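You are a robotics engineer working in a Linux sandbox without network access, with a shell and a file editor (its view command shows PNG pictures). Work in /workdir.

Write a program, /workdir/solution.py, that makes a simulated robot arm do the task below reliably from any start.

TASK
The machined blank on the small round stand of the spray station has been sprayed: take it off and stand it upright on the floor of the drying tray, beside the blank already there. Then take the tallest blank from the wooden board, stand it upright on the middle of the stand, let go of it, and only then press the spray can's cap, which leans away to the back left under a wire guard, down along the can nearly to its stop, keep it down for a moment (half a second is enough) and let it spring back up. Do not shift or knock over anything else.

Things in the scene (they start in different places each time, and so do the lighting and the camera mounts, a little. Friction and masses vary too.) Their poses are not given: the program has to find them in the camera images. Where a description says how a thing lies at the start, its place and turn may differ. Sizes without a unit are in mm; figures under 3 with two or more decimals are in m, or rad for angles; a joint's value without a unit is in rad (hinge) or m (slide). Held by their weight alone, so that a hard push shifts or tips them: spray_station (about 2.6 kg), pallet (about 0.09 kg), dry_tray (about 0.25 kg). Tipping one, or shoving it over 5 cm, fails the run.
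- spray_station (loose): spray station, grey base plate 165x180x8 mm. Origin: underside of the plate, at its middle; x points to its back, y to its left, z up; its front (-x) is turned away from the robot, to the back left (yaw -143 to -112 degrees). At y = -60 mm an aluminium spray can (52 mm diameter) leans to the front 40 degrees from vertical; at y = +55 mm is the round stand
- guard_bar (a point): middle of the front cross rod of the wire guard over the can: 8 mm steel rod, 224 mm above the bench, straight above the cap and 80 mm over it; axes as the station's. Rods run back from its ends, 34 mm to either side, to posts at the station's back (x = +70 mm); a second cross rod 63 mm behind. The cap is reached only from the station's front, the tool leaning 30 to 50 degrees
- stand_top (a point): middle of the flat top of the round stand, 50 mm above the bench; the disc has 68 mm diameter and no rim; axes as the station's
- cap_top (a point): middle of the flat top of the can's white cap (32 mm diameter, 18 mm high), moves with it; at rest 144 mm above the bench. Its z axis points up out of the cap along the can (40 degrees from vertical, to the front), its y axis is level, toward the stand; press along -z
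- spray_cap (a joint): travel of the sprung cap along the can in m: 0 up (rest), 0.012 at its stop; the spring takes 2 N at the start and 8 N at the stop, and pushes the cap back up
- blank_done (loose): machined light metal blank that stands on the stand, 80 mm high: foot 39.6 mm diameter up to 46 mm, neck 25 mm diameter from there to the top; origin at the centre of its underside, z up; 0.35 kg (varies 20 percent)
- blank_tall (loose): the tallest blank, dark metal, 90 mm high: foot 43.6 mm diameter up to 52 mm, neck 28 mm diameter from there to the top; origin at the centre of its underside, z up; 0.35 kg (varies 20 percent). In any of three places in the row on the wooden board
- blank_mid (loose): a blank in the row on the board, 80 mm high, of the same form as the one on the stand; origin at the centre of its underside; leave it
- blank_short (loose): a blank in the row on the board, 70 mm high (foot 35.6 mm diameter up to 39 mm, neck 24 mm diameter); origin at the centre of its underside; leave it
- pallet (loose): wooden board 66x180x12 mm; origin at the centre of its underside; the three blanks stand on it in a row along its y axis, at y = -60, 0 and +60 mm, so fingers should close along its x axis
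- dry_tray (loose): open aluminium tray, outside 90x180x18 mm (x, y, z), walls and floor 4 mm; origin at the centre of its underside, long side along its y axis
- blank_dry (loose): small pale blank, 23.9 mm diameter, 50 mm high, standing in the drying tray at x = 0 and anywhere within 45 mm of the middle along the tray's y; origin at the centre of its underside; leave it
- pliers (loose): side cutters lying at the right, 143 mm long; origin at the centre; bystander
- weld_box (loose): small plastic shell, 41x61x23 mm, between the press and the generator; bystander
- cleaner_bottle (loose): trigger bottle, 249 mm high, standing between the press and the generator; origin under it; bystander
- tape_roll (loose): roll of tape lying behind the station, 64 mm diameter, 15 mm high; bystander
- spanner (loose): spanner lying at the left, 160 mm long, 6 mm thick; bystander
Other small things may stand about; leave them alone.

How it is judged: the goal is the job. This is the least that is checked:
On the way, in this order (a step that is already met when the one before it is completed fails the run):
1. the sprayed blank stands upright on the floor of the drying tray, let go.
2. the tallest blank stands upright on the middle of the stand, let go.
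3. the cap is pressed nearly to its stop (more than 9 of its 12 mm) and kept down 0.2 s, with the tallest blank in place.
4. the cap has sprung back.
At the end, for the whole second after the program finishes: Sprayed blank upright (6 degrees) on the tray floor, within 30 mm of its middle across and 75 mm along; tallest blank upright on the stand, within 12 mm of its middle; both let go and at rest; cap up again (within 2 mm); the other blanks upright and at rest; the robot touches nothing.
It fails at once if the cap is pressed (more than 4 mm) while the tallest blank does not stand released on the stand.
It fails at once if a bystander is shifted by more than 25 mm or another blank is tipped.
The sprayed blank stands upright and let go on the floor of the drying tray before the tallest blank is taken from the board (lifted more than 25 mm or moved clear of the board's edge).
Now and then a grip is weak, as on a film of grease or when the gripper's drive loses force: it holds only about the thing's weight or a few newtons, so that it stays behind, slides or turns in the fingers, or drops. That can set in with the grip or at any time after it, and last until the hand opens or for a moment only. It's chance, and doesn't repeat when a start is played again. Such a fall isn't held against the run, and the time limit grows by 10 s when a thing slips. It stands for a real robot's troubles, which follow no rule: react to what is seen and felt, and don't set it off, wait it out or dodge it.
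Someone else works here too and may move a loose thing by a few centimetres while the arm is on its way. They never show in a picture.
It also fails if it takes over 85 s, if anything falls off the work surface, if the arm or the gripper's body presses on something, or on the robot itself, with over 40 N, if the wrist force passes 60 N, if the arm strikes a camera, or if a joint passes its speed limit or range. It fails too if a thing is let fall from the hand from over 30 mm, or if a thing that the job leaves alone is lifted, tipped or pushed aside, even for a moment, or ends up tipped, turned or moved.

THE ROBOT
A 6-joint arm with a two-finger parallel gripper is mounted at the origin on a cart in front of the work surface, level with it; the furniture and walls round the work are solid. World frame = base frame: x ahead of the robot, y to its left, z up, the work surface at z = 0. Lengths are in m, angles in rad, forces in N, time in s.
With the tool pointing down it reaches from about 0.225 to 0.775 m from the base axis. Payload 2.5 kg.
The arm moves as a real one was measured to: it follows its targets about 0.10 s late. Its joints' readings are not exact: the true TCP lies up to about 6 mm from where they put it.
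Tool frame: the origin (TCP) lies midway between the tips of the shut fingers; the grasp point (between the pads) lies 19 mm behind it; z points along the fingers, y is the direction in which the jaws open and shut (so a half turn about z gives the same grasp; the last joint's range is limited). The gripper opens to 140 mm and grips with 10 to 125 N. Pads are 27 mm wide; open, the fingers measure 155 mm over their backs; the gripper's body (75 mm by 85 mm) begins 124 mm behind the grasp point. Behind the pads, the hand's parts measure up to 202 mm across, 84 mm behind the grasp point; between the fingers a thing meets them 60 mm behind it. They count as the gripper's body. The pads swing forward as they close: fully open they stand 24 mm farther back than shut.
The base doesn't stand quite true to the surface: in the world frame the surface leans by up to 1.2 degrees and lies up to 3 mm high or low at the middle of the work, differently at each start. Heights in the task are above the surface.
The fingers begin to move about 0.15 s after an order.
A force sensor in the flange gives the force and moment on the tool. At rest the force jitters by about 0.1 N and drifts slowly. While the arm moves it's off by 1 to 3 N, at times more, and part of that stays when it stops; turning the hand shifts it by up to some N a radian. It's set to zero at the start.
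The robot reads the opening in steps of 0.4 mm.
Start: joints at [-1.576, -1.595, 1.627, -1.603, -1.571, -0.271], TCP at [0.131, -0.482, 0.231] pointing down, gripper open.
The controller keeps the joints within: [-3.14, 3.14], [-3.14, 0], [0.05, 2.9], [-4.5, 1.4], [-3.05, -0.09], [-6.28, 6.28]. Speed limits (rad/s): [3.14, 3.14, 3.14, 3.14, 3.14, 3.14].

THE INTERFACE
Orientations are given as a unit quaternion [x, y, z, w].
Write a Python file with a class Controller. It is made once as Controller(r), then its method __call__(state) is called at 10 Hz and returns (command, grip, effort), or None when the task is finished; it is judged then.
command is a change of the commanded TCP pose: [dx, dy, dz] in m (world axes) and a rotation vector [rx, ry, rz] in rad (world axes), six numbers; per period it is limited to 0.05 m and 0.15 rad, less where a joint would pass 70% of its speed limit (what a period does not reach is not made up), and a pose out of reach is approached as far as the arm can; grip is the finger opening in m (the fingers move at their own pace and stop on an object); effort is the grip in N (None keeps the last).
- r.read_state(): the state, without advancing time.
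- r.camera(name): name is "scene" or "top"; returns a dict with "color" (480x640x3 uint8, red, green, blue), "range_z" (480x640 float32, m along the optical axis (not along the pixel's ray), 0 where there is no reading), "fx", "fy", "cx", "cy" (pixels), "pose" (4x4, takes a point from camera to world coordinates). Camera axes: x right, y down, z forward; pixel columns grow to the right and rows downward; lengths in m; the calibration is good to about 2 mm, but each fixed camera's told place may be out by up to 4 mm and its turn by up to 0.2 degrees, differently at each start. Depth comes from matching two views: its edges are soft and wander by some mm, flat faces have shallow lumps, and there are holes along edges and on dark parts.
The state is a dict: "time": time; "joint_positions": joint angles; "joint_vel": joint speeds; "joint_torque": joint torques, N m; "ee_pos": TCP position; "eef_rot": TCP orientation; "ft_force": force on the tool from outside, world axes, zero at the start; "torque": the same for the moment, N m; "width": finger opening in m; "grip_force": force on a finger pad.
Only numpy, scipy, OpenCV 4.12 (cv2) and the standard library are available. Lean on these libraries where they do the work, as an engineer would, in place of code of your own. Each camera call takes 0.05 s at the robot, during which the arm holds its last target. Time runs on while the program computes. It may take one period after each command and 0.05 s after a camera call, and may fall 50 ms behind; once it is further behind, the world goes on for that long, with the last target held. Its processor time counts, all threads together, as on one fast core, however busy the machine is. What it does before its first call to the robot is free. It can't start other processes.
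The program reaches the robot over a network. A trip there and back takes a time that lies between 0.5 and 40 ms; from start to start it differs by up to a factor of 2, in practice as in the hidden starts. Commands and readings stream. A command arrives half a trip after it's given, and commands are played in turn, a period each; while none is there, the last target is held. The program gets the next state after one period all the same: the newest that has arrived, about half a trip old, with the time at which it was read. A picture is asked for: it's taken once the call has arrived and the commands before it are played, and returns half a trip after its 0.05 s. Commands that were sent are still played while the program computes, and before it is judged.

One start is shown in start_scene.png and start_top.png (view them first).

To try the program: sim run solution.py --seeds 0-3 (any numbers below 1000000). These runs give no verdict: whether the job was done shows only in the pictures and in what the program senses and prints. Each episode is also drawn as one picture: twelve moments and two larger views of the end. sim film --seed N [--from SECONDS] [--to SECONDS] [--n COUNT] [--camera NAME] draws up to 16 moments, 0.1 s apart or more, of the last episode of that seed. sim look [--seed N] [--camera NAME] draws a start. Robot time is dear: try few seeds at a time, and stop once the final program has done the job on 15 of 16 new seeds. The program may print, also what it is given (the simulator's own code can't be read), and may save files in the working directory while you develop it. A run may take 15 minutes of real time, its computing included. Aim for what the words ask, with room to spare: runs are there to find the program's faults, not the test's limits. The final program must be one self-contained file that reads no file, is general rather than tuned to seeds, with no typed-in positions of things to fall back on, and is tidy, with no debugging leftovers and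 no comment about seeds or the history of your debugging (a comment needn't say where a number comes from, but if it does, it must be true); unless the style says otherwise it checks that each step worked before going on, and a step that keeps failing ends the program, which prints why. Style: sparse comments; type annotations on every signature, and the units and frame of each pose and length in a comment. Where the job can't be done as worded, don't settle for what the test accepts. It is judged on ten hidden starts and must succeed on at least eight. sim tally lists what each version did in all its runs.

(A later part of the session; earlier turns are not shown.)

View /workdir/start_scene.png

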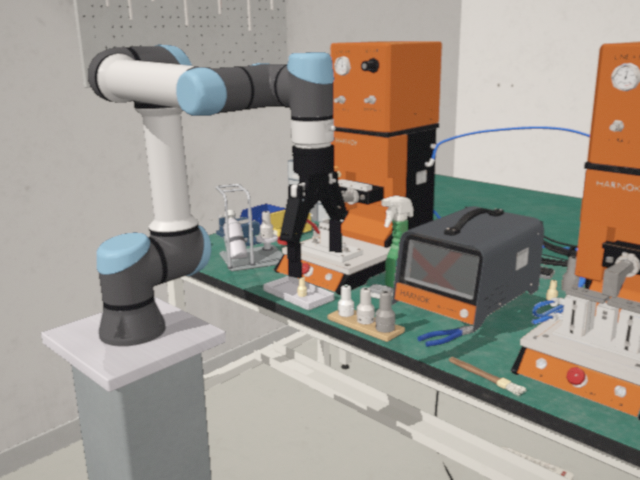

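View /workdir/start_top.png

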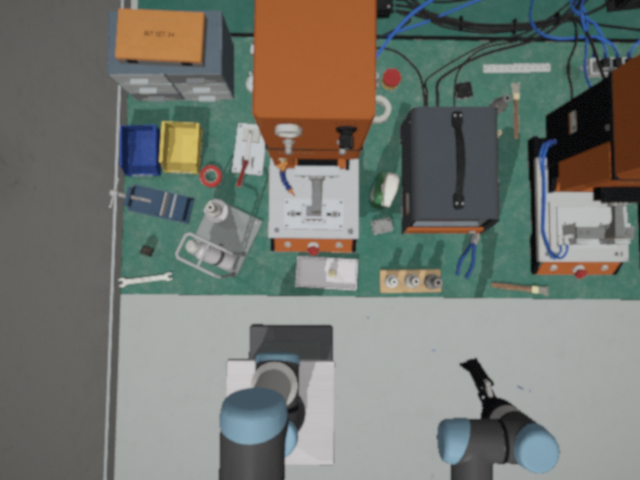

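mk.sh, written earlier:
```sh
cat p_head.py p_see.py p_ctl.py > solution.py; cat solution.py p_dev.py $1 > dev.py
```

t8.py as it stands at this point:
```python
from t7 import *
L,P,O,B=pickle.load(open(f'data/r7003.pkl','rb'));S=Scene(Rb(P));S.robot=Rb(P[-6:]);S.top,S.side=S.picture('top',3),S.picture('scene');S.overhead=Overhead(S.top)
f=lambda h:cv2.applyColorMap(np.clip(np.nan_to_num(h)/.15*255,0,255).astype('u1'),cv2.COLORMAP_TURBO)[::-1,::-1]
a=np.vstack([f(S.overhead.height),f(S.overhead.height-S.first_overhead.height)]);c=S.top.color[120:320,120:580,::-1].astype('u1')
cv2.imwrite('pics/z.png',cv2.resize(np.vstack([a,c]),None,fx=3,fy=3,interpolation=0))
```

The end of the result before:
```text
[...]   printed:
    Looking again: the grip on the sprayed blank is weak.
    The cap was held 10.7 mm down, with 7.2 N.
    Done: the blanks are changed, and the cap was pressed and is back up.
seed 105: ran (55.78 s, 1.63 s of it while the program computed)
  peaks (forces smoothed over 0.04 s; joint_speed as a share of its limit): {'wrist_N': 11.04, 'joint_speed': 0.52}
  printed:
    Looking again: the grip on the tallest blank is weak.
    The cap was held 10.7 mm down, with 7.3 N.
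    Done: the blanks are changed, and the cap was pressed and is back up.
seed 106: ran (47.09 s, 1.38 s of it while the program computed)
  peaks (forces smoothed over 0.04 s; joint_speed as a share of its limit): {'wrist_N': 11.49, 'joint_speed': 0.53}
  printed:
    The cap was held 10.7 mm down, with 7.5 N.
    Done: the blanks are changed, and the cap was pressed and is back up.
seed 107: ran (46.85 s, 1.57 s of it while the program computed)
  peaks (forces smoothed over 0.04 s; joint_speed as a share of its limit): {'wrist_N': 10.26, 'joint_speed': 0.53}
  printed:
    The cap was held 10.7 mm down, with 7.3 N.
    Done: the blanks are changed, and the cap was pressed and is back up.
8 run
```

```bash
cd /workdir; sim run solution.py --seeds 108-115 | grep -v drawn; sim film --seed 102 --from 0 --to 15 --n 8 --camera top; python3 - <<'E'
import cv2,glob,numpy as np
fs=[sorted(glob.glob(f'pics/film_*_{s}.png'))[-1] for s in range(100,116)];print(fs)
T=[]
for s,f in zip(range(100,116),fs):
    im=cv2.imread(f)
    if im.shape[0]<1100: im=cv2.imread(sorted(glob.glob(f'pics/film_*_{s}.png'))[0])
    t=np.hstack([im[850:990,130:460],im[850:990,780:1010]]);t=cv2.resize(t,None,fx=1.6,fy=1.6,interpolation=cv2.INTER_CUBIC);cv2.putText(t,str(s),(3,18),0,.6,(0,255,255),2);T.append(t)
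cv2.imwrite('pics/z.png',np.vstack([np.hstack(T[i:i+2]) for i in range(0,16,2)]))
E
```

View /workdir/pics/z.png

```text
seed 108: ran (48.08 s, 1.91 s of it while the program computed)
  peaks (forces smoothed over 0.04 s; joint_speed as a share of its limit): {'wrist_N': 18.36, 'joint_speed': 0.24}
  printed:
    The cap was held 10.7 mm down, with 7.2 N.
    Done: the blanks are changed, and the cap was pressed and is back up.
seed 109: ran (46.31 s, 1.84 s of it while the program computed)
  peaks (forces smoothed over 0.04 s; joint_speed as a share of its limit): {'wrist_N': 10.34, 'joint_speed': 0.25}
  printed:
    The cap was held 10.7 mm down, with 6.7 N.
    Done: the blanks are changed, and the cap was pressed and is back up.
seed 110: ran (47.23 s, 1.46 s of it while the program computed)
  peaks (forces smoothed over 0.04 s; joint_speed as a share of its limit): {'wrist_N': 15.55, 'joint_speed': 0.53}
  printed:
    The cap was held 10.8 mm down, with 7.2 N.
    Done: the blanks are changed, and the cap was pressed and is back up.
seed 111: ran (46.19 s, 1.62 s of it while the program computed)
  peaks (forces smoothed over 0.04 s; joint_speed as a share of its limit): {'wrist_N': 12.5, 'joint_speed': 0.26}
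  printed:
    The cap was held 10.8 mm down, with 6.9 N.
    Done: the blanks are changed, and the cap was pressed and is back up.
seed 112: ran (46.58 s, 1.7 s of it while the program computed)
  peaks (forces smoothed over 0.04 s; joint_speed as a share of its limit): {'wrist_N': 7.46, 'joint_speed': 0.53}
  printed:
    The cap was held 10.7 mm down, with 7.0 N.
    Done: the blanks are changed, and the cap was pressed and is back up.
seed 113: ran (46.71 s, 1.53 s of it while the program computed)
  peaks (forces smoothed over 0.04 s; joint_speed as a share of its limit): {'wrist_N': 13.71, 'joint_speed': 0.53}
  printed:
    The cap was held 10.8 mm down, with 7.7 N.
    Done: the blanks are changed, and the cap was pressed and is back up.
seed 114: ran (48.52 s, 1.64 s of it while the program computed)
  peaks (forces smoothed over 0.04 s; joint_speed as a share of its limit): {'wrist_N': 13.19, 'joint_speed': 0.53}
  printed:
    The cap was held 10.8 mm down, with 7.6 N.
    Done: the blanks are changed, and the cap was pressed and is back up.
seed 115: ran (46.99 s, 1.62 s of it while the program computed)
  peaks (forces smoothed over 0.04 s; joint_speed as a share of its limit): {'wrist_N': 16.45, 'joint_speed': 0.53}
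  printed:
    The cap was held 10.8 mm down, with 7.1 N.
    Done: the blanks are changed, and the cap was pressed and is back up.
8 run
picture: /workdir/pics/part_0_102.png
['pics/film_65_100.png', 'pics/film_65_101.png', 'pics/film_65_102.png', 'pics/film_65_103.png', 'pics/film_65_104.png', 'pics/film_65_105.png', 'pics/film_65_106.png', 'pics/film_65_107.png', 'pics/film_73_108.png', 'pics/film_73_109.png', 'pics/film_73_110.png', 'pics/film_73_111.png', 'pics/film_73_112.png', 'pics/film_73_113.png', 'pics/film_73_114.png', 'pics/film_73_115.png']
```

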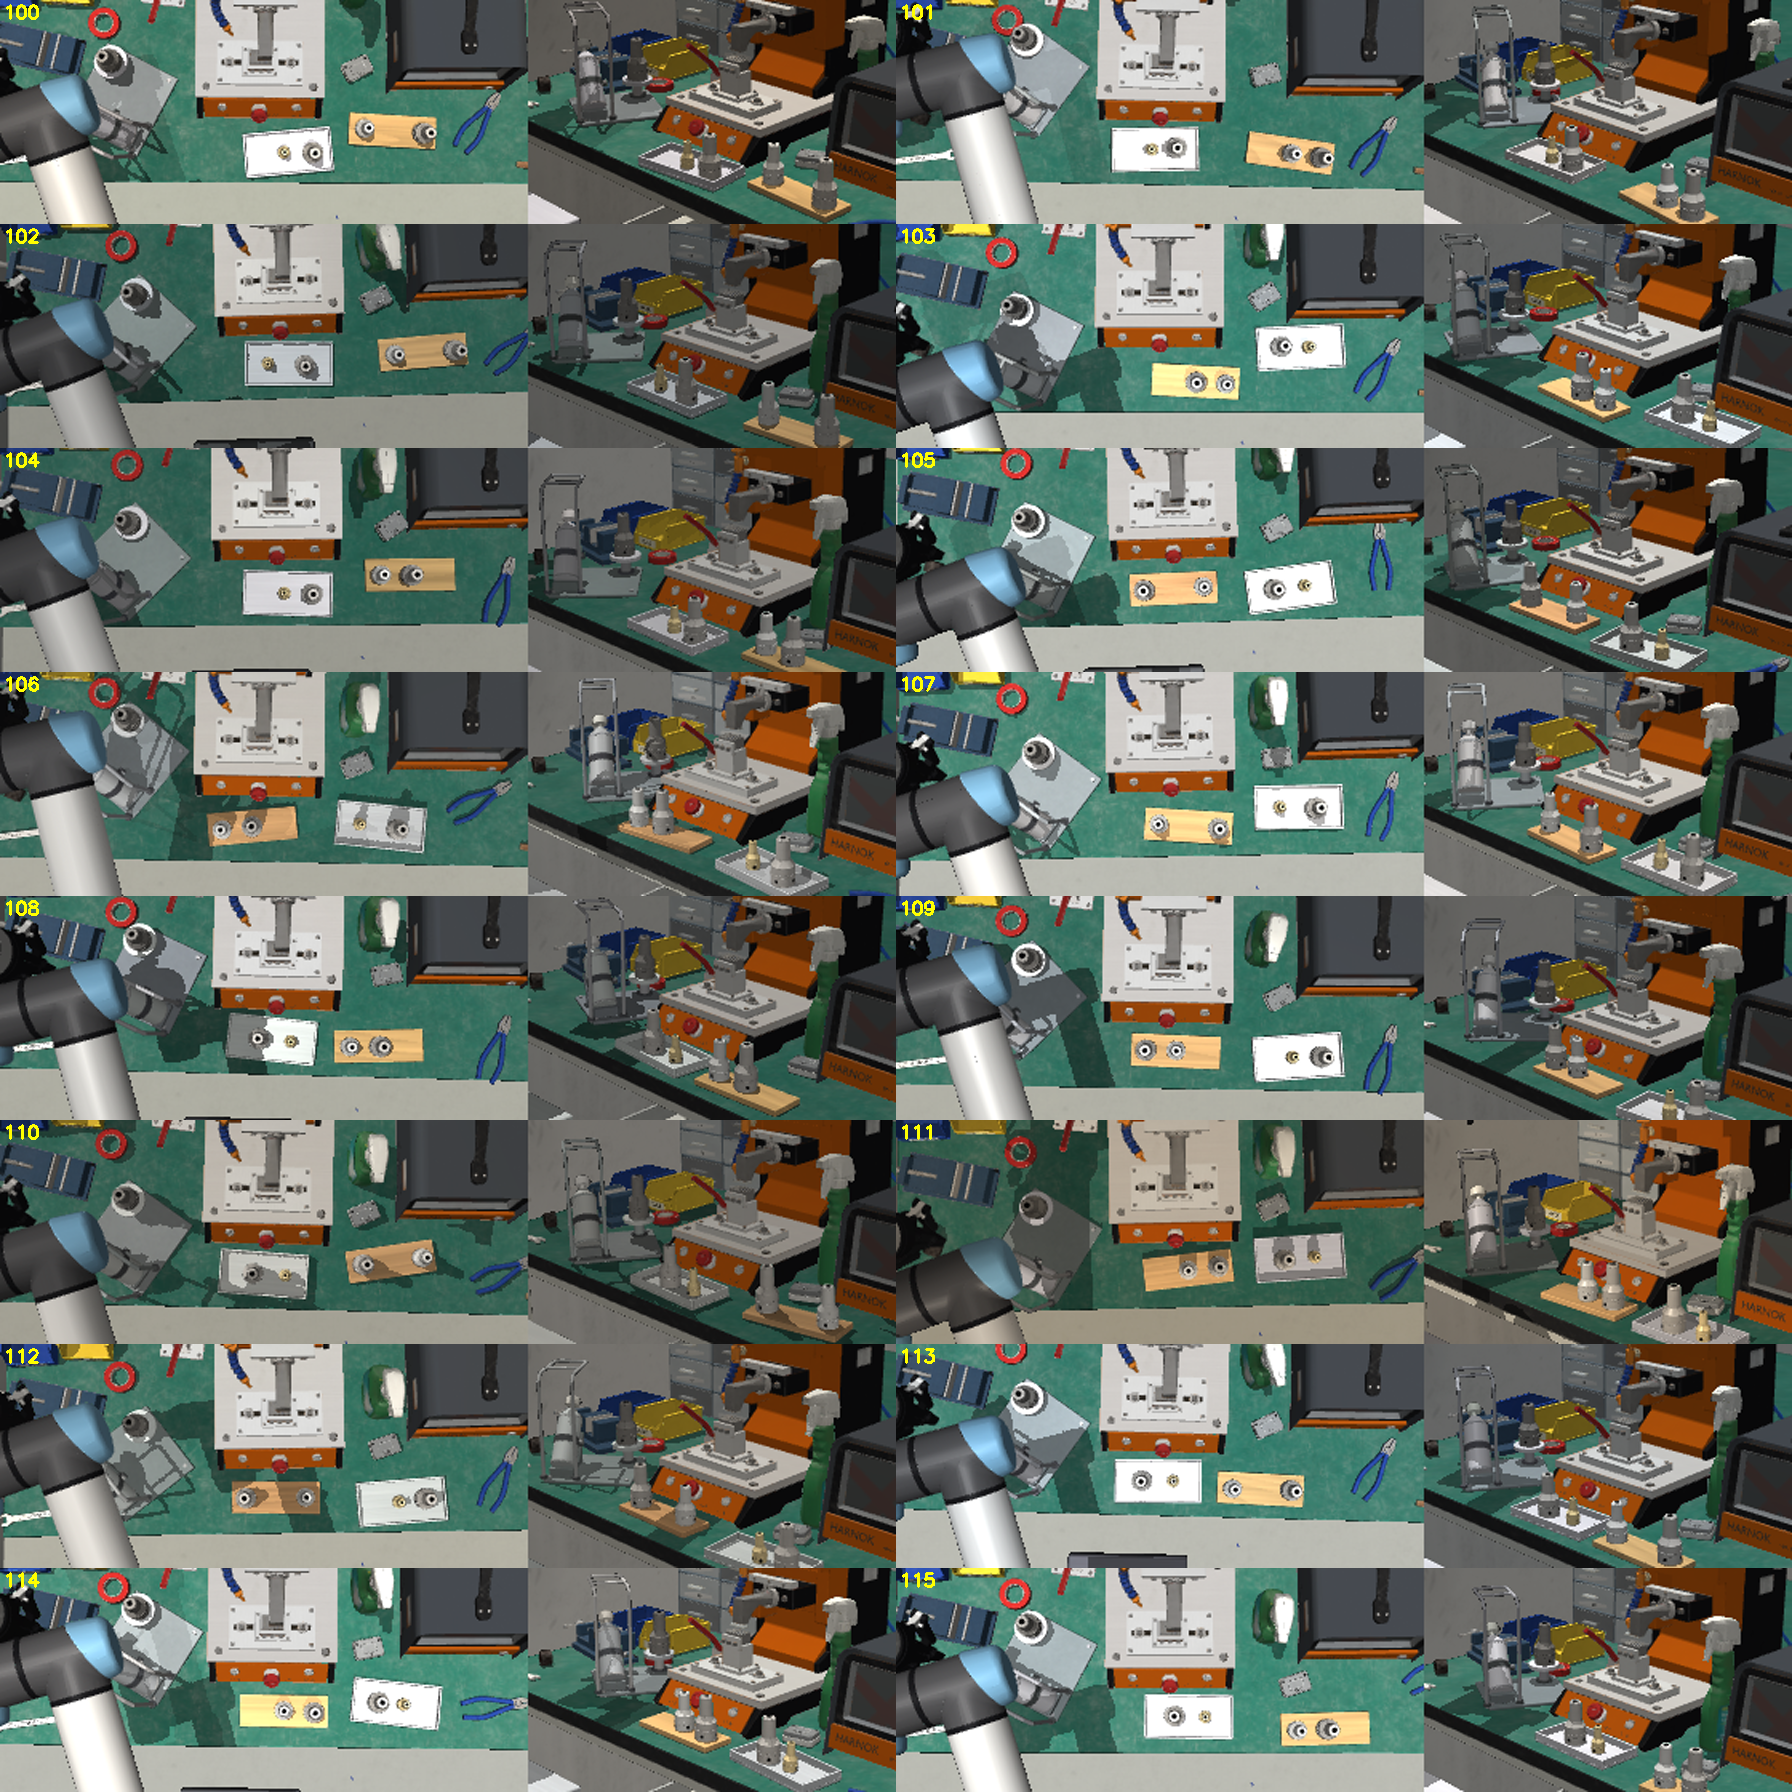

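View /workdir/pics/part_0_102.png

```bash
cd /workdir; sim tally | tail -25; mkdir -p dev_tools; mv p_*.py inj_*.py t[0-9].py v[0-9].py viz.py z.py mont.py ik.py lg.py out.py exp1.py grab.py dev.py mk.sh fits.pkl dev_tools/; rm -rf data __pycache__; ls; grep -nE 'seed|pickle|open\(.[a-z/]|debug' solution.py
```

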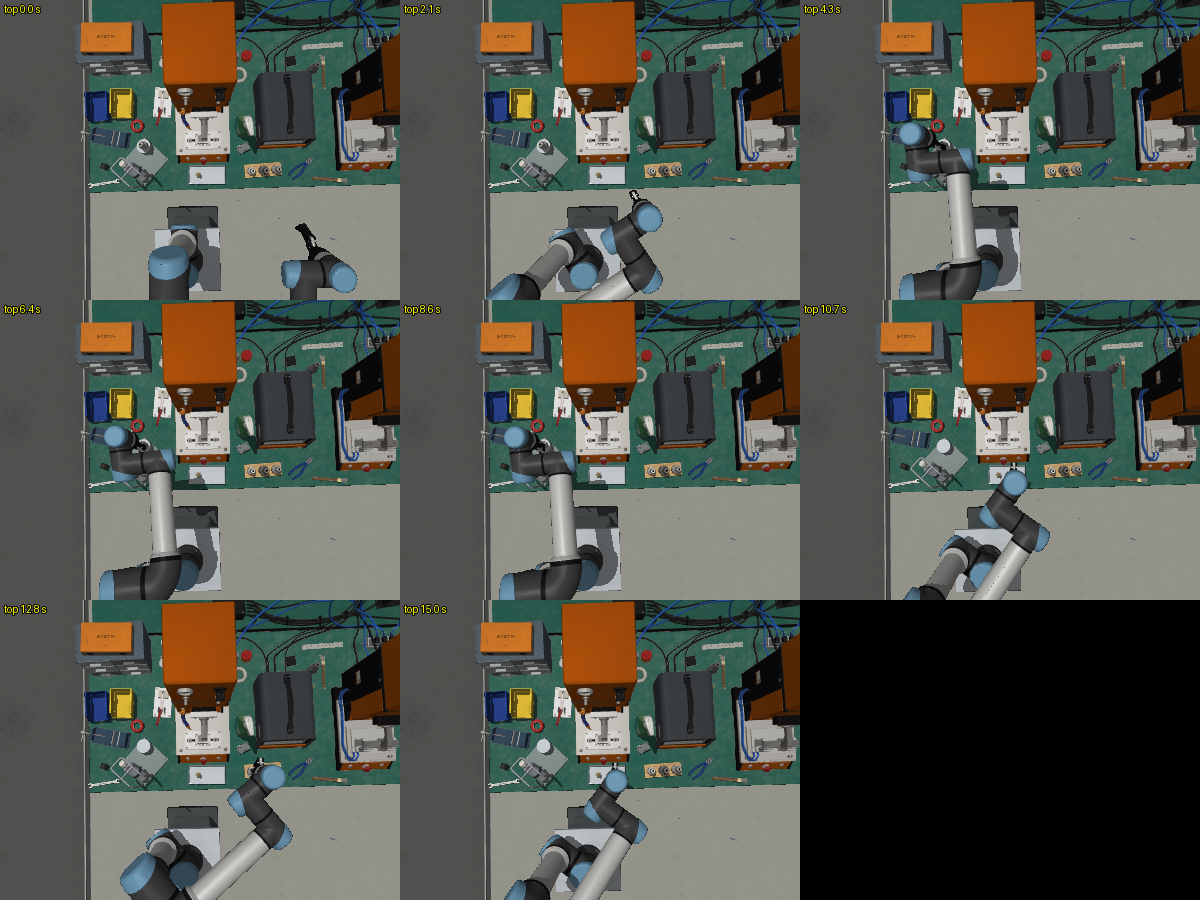

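```text
versions 1-5: 36 runs
version 6, dev.py: 2 runs, on seeds 4-5; peak wrist force 32 N, highest fall 0 mm, largest shift of a thing to be left alone 0 mm
version 7, dev.py: 1 runs, on seeds 4; peak wrist force 12 N, highest fall 0 mm, largest shift of a thing to be left alone 0 mm
version 8, dev.py: 1 runs, on seeds 4; peak wrist force 24 N, highest fall 6 mm, largest shift of a thing to be left alone 0 mm
version 9, dev.py: 1 runs, on seeds 7; peak wrist force 17 N, highest fall 9 mm, largest shift of a thing to be left alone 1 mm
version 10, dev.py: 1 runs, on seeds 10; peak wrist force 14 N, highest fall 0 mm, largest shift of a thing to be left alone 0 mm
version 11, dev.py: 1 runs, on seeds 10; peak wrist force 13 N, highest fall 2 mm, largest shift of a thing to be left alone 1 mm
version 12, dev.py: 1 runs, on seeds 10; peak wrist force 58 N, highest fall 2 mm, largest shift of a thing to be left alone 0 mm
version 13, dev.py: 1 runs, on seeds 10; peak wrist force 20 N, highest fall 2 mm, largest shift of a thing to be left alone 0 mm
version 14, dev.py: 3 runs, on seeds 4-6; peak wrist force 19 N, highest fall 0 mm, largest shift of a thing to be left alone 0 mm
version 15, dev.py: 8 runs, on seeds 4-11; peak wrist force 38 N, highest fall 403 mm, largest shift of a thing to be left alone 3 mm
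version 16, dev.py: 1 runs, on seeds 7; peak wrist force 9 N, highest fall 94 mm, largest shift of a thing to be left alone 3 mm
version 17, solution.py as it stands: 16 runs, on seeds 100-115; peak wrist force 18 N, highest fall 0 mm, largest shift of a thing to be left alone 0 mm
dev_tools
pics
solution.py
start_scene.png
start_top.png
684:    def open(self, opening: float = OPENING) -> Steps:
889:        yield from arm.open(opening + 0.008)
```

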